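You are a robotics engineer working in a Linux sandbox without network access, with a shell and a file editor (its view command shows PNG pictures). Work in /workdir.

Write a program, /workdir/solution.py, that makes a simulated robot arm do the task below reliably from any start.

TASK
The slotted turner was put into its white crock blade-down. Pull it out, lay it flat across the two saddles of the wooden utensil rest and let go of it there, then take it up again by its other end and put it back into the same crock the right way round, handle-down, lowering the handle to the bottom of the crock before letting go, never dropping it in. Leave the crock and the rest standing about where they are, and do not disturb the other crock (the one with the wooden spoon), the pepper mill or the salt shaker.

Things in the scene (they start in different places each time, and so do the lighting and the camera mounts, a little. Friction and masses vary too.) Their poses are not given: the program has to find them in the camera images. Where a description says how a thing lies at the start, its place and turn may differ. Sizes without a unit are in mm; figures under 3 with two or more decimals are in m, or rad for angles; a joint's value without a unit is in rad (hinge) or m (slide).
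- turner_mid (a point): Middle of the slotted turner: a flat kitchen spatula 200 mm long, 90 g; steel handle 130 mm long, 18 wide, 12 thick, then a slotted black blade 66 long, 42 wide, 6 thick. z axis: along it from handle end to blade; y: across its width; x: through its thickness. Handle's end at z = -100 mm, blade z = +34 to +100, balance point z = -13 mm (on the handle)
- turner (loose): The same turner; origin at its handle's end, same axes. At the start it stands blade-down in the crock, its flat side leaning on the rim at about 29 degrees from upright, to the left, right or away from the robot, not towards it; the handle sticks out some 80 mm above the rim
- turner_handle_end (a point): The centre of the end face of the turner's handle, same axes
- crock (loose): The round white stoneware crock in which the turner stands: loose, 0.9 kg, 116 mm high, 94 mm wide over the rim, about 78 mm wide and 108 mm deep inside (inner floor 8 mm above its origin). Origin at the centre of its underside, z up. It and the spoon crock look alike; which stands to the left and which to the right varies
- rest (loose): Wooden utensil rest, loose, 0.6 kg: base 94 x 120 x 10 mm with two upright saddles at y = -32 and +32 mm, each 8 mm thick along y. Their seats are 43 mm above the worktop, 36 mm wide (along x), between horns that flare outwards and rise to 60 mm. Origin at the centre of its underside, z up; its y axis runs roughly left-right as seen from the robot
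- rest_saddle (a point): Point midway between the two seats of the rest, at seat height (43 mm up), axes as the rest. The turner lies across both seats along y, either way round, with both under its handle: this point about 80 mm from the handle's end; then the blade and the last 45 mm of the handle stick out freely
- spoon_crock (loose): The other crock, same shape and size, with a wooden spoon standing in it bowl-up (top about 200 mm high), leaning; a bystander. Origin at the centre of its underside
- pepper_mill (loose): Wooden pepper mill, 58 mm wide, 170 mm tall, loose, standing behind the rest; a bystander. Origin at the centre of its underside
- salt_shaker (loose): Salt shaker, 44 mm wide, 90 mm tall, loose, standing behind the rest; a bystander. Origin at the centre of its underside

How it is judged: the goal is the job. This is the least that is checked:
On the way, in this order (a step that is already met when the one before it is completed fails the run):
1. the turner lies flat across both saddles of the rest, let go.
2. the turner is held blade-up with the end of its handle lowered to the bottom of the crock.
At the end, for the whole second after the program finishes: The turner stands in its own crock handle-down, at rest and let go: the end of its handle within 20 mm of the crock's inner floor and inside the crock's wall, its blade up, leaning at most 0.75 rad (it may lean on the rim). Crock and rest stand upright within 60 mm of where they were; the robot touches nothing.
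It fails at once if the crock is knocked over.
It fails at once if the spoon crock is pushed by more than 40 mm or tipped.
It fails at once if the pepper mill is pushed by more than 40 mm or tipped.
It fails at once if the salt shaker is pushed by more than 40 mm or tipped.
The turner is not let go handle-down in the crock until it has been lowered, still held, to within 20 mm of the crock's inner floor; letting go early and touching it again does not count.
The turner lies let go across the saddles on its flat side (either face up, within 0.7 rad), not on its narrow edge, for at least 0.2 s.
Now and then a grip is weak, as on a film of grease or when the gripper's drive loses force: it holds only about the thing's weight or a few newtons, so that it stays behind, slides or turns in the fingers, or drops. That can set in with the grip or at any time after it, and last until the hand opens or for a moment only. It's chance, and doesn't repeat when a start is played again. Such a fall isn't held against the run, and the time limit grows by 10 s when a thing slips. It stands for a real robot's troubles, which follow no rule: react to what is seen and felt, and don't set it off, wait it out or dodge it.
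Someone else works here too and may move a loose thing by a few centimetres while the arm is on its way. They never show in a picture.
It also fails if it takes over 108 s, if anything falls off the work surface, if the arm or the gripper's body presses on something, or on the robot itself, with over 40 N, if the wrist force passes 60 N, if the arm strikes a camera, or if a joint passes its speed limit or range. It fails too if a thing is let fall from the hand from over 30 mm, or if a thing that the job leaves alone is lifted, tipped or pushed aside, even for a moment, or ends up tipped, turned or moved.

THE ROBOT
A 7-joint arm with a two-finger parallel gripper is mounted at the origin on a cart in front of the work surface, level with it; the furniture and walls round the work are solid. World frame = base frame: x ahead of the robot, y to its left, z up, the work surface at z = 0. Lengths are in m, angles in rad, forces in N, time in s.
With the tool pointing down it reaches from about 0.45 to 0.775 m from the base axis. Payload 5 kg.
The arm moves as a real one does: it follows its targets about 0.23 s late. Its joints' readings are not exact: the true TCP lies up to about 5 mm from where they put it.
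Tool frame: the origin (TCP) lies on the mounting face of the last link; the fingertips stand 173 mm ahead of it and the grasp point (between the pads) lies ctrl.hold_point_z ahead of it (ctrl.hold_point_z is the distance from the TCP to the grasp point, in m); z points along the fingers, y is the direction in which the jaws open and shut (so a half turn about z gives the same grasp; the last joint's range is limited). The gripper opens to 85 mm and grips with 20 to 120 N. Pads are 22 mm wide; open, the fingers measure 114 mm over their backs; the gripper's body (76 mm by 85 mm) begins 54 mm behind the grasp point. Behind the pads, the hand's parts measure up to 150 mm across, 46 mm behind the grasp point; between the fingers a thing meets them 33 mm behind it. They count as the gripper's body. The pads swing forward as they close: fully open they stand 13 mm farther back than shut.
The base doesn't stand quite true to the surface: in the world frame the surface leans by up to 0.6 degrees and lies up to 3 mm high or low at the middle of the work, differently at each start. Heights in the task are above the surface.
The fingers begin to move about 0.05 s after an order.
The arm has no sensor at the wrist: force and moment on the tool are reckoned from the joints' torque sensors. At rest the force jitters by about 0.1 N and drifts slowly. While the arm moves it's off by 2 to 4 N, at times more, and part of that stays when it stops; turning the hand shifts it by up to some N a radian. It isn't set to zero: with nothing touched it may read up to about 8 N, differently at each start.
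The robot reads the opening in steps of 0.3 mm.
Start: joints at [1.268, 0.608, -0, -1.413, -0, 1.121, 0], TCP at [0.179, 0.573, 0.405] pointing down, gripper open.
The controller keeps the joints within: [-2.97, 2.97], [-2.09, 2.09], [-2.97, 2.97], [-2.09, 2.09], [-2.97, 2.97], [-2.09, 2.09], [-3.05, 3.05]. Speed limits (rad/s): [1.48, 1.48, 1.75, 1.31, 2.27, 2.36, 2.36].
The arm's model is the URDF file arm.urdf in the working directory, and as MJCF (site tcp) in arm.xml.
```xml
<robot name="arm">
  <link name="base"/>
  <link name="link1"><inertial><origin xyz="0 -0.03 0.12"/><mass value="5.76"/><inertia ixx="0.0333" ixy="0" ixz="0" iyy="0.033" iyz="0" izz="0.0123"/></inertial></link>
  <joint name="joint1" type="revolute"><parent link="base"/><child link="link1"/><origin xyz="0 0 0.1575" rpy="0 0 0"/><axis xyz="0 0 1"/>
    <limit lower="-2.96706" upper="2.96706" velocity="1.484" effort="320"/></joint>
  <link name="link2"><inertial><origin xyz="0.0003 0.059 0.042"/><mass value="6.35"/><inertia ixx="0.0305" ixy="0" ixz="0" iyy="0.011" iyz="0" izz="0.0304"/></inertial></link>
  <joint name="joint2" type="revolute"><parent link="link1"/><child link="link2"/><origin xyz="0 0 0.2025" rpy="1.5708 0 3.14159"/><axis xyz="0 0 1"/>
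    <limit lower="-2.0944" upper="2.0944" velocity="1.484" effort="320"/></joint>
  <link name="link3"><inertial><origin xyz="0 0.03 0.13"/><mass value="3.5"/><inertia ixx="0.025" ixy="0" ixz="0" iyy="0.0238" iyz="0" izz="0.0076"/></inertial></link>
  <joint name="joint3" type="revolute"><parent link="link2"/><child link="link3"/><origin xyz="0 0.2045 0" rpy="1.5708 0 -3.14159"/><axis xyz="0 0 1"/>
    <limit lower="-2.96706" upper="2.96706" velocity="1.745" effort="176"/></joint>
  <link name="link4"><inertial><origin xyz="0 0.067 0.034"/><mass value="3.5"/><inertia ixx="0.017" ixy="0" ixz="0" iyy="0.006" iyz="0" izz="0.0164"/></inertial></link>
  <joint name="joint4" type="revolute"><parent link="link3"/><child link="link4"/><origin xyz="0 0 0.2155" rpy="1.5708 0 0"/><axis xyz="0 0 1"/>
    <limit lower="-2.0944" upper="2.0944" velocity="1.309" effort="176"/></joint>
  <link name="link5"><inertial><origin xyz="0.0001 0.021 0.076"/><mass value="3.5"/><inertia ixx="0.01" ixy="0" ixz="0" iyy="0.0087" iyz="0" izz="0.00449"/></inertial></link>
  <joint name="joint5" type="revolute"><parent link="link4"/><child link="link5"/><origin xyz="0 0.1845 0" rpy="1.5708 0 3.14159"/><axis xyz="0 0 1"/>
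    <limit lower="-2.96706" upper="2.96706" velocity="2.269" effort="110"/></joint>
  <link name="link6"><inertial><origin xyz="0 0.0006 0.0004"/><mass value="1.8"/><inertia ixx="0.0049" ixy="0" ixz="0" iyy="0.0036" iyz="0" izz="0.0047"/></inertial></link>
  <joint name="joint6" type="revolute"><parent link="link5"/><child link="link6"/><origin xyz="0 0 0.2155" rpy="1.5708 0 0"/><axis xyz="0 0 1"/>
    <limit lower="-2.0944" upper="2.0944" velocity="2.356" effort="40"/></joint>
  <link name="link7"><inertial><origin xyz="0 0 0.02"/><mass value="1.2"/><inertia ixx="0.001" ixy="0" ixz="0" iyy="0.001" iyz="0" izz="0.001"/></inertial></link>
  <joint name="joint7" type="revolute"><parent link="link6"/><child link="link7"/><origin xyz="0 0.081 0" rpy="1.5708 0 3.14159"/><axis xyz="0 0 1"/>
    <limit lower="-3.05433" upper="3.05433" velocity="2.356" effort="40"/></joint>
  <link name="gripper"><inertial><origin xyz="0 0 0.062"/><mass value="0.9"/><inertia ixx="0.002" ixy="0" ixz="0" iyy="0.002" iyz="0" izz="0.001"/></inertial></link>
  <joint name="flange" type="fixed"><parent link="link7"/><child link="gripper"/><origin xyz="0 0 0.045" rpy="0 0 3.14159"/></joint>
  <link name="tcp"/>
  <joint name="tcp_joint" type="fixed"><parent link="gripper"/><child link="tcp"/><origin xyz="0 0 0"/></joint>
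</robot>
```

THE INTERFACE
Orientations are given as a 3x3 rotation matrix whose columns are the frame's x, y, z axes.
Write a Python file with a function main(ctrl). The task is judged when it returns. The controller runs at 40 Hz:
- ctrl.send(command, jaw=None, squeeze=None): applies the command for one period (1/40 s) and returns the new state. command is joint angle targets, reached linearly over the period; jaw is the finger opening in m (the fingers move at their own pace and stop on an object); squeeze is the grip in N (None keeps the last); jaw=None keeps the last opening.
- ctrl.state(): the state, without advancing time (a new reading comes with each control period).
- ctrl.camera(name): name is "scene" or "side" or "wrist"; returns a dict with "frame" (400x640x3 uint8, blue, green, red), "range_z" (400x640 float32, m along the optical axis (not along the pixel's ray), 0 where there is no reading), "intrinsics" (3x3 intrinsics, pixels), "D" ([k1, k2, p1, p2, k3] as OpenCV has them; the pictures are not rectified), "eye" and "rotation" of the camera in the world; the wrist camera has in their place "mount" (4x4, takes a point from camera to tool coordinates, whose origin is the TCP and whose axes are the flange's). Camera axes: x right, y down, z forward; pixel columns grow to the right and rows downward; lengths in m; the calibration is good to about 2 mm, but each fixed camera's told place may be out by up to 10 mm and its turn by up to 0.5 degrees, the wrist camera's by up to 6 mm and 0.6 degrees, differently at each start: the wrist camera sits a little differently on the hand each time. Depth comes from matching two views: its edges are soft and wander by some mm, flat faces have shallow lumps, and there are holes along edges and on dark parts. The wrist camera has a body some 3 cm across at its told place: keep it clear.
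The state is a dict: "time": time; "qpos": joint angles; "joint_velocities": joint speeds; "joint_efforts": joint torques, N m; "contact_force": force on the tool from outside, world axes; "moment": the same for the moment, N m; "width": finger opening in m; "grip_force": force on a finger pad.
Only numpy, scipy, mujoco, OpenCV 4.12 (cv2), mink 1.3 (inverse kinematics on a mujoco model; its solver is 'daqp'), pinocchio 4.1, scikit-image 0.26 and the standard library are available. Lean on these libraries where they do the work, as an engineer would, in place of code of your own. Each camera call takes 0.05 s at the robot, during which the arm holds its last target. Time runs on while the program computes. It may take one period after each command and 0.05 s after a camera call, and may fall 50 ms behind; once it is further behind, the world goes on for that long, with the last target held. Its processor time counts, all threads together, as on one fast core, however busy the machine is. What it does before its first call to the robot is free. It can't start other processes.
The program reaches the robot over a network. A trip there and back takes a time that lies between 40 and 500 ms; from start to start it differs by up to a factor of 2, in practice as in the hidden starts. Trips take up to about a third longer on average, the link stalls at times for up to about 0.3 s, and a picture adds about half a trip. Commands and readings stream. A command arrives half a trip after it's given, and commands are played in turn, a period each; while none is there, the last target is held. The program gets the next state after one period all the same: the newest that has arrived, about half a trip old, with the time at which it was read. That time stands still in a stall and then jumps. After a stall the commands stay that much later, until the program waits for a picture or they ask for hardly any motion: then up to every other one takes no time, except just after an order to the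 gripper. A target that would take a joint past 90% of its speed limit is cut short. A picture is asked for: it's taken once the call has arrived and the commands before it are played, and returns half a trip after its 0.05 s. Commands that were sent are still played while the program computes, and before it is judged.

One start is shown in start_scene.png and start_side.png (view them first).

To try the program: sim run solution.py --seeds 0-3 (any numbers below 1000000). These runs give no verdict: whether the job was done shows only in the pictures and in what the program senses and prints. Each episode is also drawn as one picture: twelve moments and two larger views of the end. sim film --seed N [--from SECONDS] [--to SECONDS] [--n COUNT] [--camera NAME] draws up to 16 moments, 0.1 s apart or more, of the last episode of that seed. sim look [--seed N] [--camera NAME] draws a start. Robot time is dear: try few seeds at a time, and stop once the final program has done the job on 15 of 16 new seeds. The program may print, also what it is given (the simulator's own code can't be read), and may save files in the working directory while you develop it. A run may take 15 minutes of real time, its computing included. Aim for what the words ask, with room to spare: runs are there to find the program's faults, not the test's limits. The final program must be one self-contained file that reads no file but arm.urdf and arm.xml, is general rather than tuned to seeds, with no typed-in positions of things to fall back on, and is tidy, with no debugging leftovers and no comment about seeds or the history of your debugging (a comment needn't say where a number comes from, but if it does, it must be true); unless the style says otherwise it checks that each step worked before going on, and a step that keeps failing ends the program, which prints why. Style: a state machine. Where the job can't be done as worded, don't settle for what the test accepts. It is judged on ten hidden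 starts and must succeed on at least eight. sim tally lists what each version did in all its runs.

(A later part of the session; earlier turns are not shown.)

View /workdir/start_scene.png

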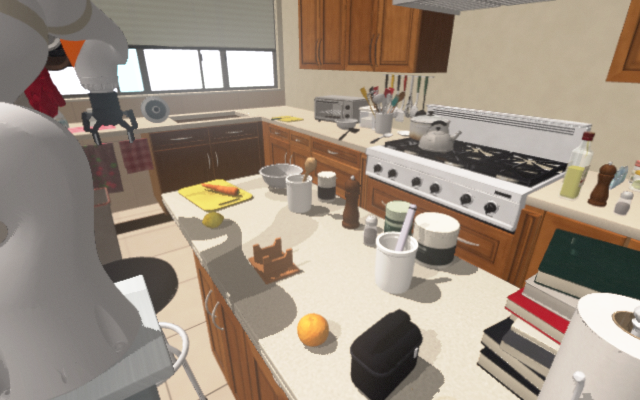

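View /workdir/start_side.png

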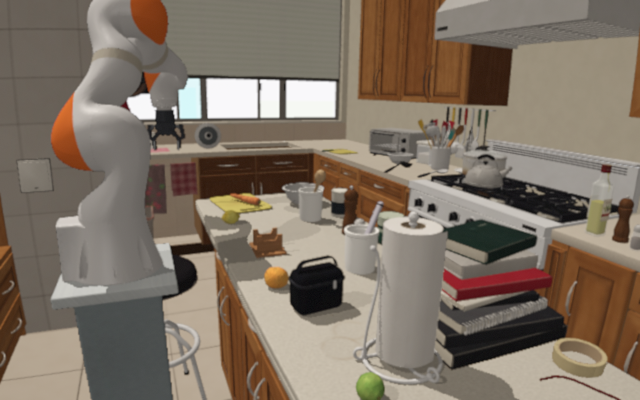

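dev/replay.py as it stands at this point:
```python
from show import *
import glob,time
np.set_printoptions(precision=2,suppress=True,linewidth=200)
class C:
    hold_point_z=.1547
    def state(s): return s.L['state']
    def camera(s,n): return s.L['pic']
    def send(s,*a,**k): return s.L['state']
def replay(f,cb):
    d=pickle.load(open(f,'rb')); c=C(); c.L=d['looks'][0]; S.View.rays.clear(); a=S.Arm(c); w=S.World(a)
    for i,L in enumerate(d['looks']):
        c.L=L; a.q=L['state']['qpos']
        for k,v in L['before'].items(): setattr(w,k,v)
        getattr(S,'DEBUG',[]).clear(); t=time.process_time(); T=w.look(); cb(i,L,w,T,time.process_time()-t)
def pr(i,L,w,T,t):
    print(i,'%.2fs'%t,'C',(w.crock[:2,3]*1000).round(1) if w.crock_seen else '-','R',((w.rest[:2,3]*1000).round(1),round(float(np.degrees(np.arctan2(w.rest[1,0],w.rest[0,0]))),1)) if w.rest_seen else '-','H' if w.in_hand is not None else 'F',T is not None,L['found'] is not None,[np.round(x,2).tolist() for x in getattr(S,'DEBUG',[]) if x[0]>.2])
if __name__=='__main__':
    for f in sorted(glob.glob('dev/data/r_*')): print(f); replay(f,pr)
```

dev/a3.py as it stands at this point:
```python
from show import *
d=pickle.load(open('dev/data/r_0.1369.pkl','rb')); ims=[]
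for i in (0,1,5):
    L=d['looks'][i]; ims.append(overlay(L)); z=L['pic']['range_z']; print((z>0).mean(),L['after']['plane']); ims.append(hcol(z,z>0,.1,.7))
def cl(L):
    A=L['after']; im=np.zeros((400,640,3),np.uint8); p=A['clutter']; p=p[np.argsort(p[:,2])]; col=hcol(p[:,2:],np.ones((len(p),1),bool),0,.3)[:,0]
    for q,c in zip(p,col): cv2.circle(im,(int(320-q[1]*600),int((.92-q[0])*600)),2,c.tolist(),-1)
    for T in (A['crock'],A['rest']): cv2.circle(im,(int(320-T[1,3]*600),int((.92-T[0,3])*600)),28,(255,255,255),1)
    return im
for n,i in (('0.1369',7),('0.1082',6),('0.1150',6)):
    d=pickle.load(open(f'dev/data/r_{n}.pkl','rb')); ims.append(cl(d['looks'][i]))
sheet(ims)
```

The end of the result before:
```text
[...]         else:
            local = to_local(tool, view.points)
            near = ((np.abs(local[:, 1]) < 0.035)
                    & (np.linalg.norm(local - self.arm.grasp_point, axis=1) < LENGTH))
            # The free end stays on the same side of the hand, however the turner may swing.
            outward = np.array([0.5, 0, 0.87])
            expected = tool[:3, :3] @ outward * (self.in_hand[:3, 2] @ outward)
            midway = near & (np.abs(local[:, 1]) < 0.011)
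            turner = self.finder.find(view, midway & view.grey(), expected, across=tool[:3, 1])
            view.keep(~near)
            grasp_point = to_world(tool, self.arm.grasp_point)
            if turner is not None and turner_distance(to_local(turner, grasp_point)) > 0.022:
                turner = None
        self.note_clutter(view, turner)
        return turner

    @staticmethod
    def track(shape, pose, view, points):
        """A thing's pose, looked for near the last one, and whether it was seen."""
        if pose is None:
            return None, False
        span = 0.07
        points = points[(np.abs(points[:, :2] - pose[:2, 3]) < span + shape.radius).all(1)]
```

```bash
cd /workdir; python - <<'E'
import sys; sys.path.insert(0,'dev')
from replay import *
for n in ('0.1273','0.1204'):
    out=[]
    class Stop(Exception): pass
    def pr(i,L,w,T,t):
        print(n,i,None if T is None else T[:3,2:].T.round(3).tolist())
        if i==1: raise Stop
    try: replay(f'dev/data/r_{n}.pkl',pr)
    except Stop: pass
E
sim run solution.py --seeds 100-103
```

```text
0.1273 0 [[-0.24, 0.391, -0.889], [0.604, -0.292, 0.179]]
0.1273 1 [[-0.214, 0.438, -0.873], [0.602, -0.301, 0.186]]
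0.1204 0 [[-0.375, 0.325, -0.868], [0.606, -0.192, 0.182]]
0.1204 1 [[-0.365, 0.317, -0.875], [0.603, -0.193, 0.184]]
seed 100: ran (49.09 s, 3.04 s of it while the program computed)
  peaks (forces smoothed over 0.04 s; joint_speed as a share of its limit): {'wrist_N': 7.7, 'joint_speed': 0.71}
  printed:
       0.0 s  survey
       5.9 s  pick
      12.3 s  lay
      24.4 s  find
      25.4 s  pick
      35.4 s  stand
      46.5 s  find
      47.7 s  done: the turner stands handle-down in its crock
seed 101: ran (54.77 s, 2.82 s of it while the program computed)
  peaks (forces smoothed over 0.04 s; joint_speed as a share of its limit): {'wrist_N': 12.46, 'joint_speed': 0.71}
  printed:
       0.0 s  survey
       6.9 s  pick
      14.9 s  lay
      27.2 s  find
      28.5 s  pick
      39.9 s  stand
      51.7 s  find
      53.3 s  done: the turner stands handle-down in its crock
seed 102: ran (54.23 s, 2.52 s of it while the program computed)
  peaks (forces smoothed over 0.04 s; joint_speed as a share of its limit): {'wrist_N': 8.34, 'joint_speed': 0.71}
  printed:
       0.0 s  survey
       6.9 s  pick
      14.7 s  lay
      26.6 s  find
      27.9 s  pick
      39.2 s  stand
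      51.4 s  find
      52.8 s  done: the turner stands handle-down in its crock
seed 103: ran (56.58 s, 3.41 s of it while the program computed)
  peaks (forces smoothed over 0.04 s; joint_speed as a share of its limit): {'wrist_N': 12.35, 'joint_speed': 0.71}
  printed:
       0.0 s  survey
       6.2 s  pick
      12.9 s  lay
      23.6 s  find
      24.7 s  pick
      35.7 s  pick failed: the turner fell out of the fingers
      35.7 s  find
      36.8 s  pick
      42.9 s  stand
      53.9 s  find
      55.2 s  done: the turner stands handle-down in its crock
seed 100 drawn, picture: /workdir/pics/film_36_100.png
seed 101 drawn, picture: /workdir/pics/film_36_101.png
seed 102 drawn, picture: /workdir/pics/film_36_102.png
seed 103 drawn, picture: /workdir/pics/film_36_103.png
4 run
```

View /workdir/pics/film_36_103.png

```bash
cd /workdir; cat > dev/ends.py <<'E'
import sys,glob,cv2,numpy as np
rows=[]
for s in sys.argv[1:]:
    f=max(glob.glob(f'/workdir/pics/film_*_{s}.png'),key=lambda f:int(f.split('_')[1])); im=cv2.imread(f)
    t=lambda k: im[225*(k//4):225*(k//4+1),300*(k%4):300*(k%4+1)][55:205,70:270]
    z=lambda x: cv2.resize(x,(440,330),interpolation=cv2.INTER_CUBIC)
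    r=np.hstack([z(t(0)),z(t(6)),z(t(11)),z(im[675:,:600])]); r=(255*(r/255)**.75).astype(np.uint8); cv2.putText(r,s,(5,28),0,1,(0,255,255),2); rows.append(r)
cv2.imwrite('/workdir/dev/t.png',np.vstack(rows))
E
python dev/ends.py 100 101 102 103
```

View /workdir/dev/t.png

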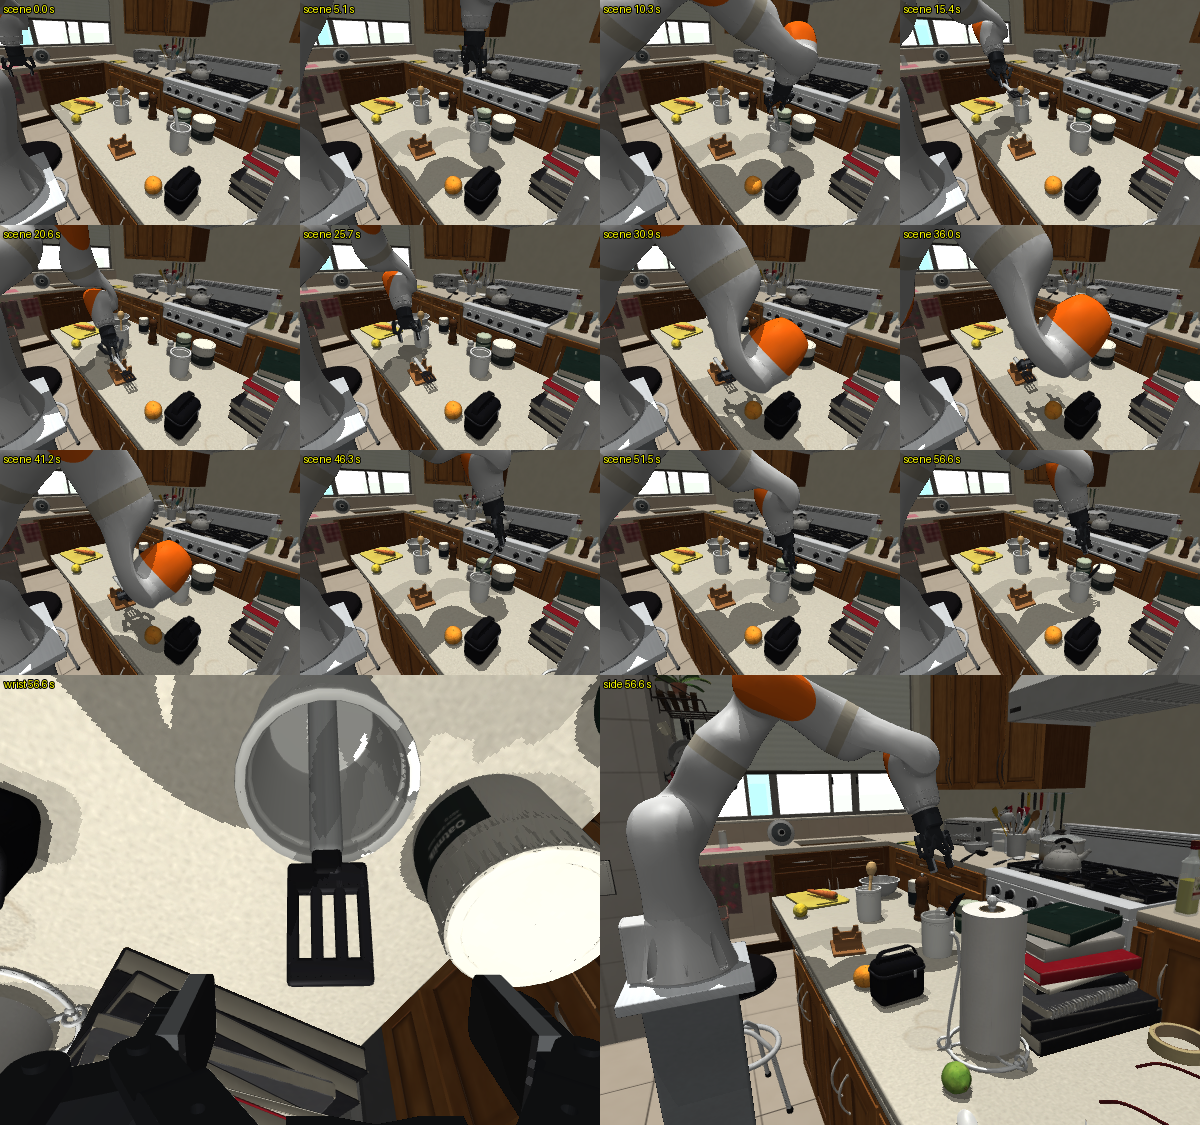

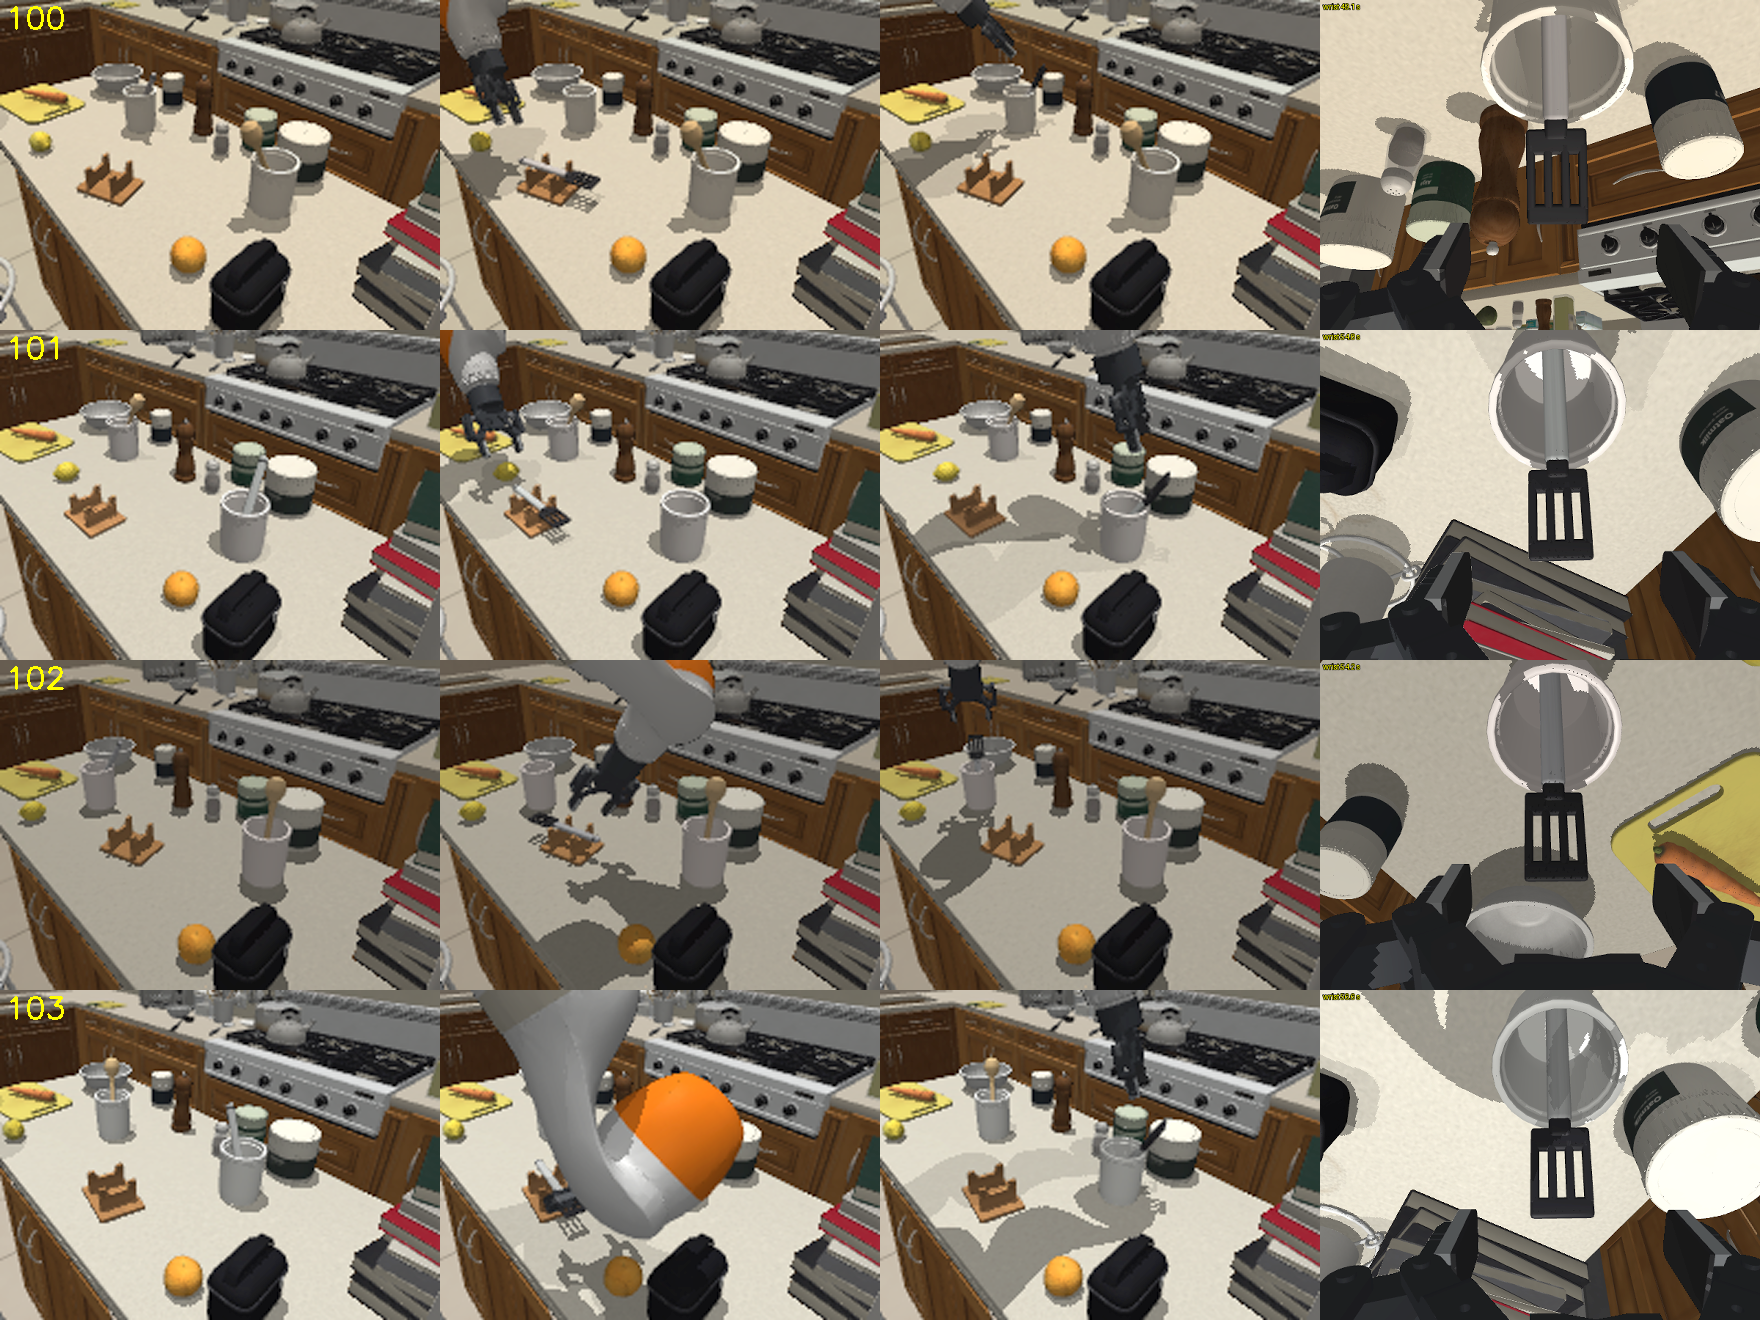

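```bash
cd /workdir; sim run solution.py --seeds 104-109 | grep -v drawn; python dev/ends.py 104 105 106 107 108 109
```

View /workdir/dev/t.png

```text
seed 104: ran (51.04 s, 2.75 s of it while the program computed)
  peaks (forces smoothed over 0.04 s; joint_speed as a share of its limit): {'wrist_N': 8.15, 'joint_speed': 0.71}
  printed:
       0.0 s  survey
       6.4 s  pick
      13.3 s  lay
      24.8 s  find
      26.1 s  pick
      36.8 s  stand
      48.3 s  find
      49.6 s  done: the turner stands handle-down in its crock
seed 105: ran (49.72 s, 2.42 s of it while the program computed)
  peaks (forces smoothed over 0.04 s; joint_speed as a share of its limit): {'wrist_N': 14.85, 'joint_speed': 0.71}
  printed:
       0.0 s  survey
       6.2 s  pick
      14.3 s  lay
      25.3 s  find
      26.4 s  pick
      36.8 s  stand
      47.1 s  find
      48.3 s  done: the turner stands handle-down in its crock
seed 106: ran (51.38 s, 2.88 s of it while the program computed)
  peaks (forces smoothed over 0.04 s; joint_speed as a share of its limit): {'wrist_N': 13.72, 'joint_speed': 0.71}
  printed:
       0.0 s  survey
       6.4 s  pick
      14.7 s  lay
      26.0 s  find
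      27.1 s  pick
      38.1 s  stand
      48.6 s  find
      50.0 s  done: the turner stands handle-down in its crock
seed 107: ran (49.99 s, 2.42 s of it while the program computed)
  peaks (forces smoothed over 0.04 s; joint_speed as a share of its limit): {'wrist_N': 13.1, 'joint_speed': 0.71}
  printed:
       0.0 s  survey
       6.2 s  pick
      13.9 s  lay
      24.3 s  find
      25.4 s  pick
      36.0 s  stand
      47.3 s  find
      48.6 s  done: the turner stands handle-down in its crock
seed 108: ran (48.11 s, 2.64 s of it while the program computed)
  peaks (forces smoothed over 0.04 s; joint_speed as a share of its limit): {'wrist_N': 7.14, 'joint_speed': 0.71}
  printed:
       0.0 s  survey
       5.9 s  pick
      13.0 s  lay
      23.8 s  find
      24.9 s  pick
      35.3 s  stand
      45.6 s  find
      46.7 s  done: the turner stands handle-down in its crock
seed 109: ran (49.08 s, 2.89 s of it while the program computed)
  peaks (forces smoothed over 0.04 s; joint_speed as a share of its limit): {'wrist_N': 11.44, 'joint_speed': 0.71}
  printed:
       0.0 s  survey
       6.0 s  pick
      14.2 s  lay
      24.0 s  find
      25.1 s  pick
      35.5 s  stand
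      46.5 s  find
      47.7 s  done: the turner stands handle-down in its crock
6 run
```

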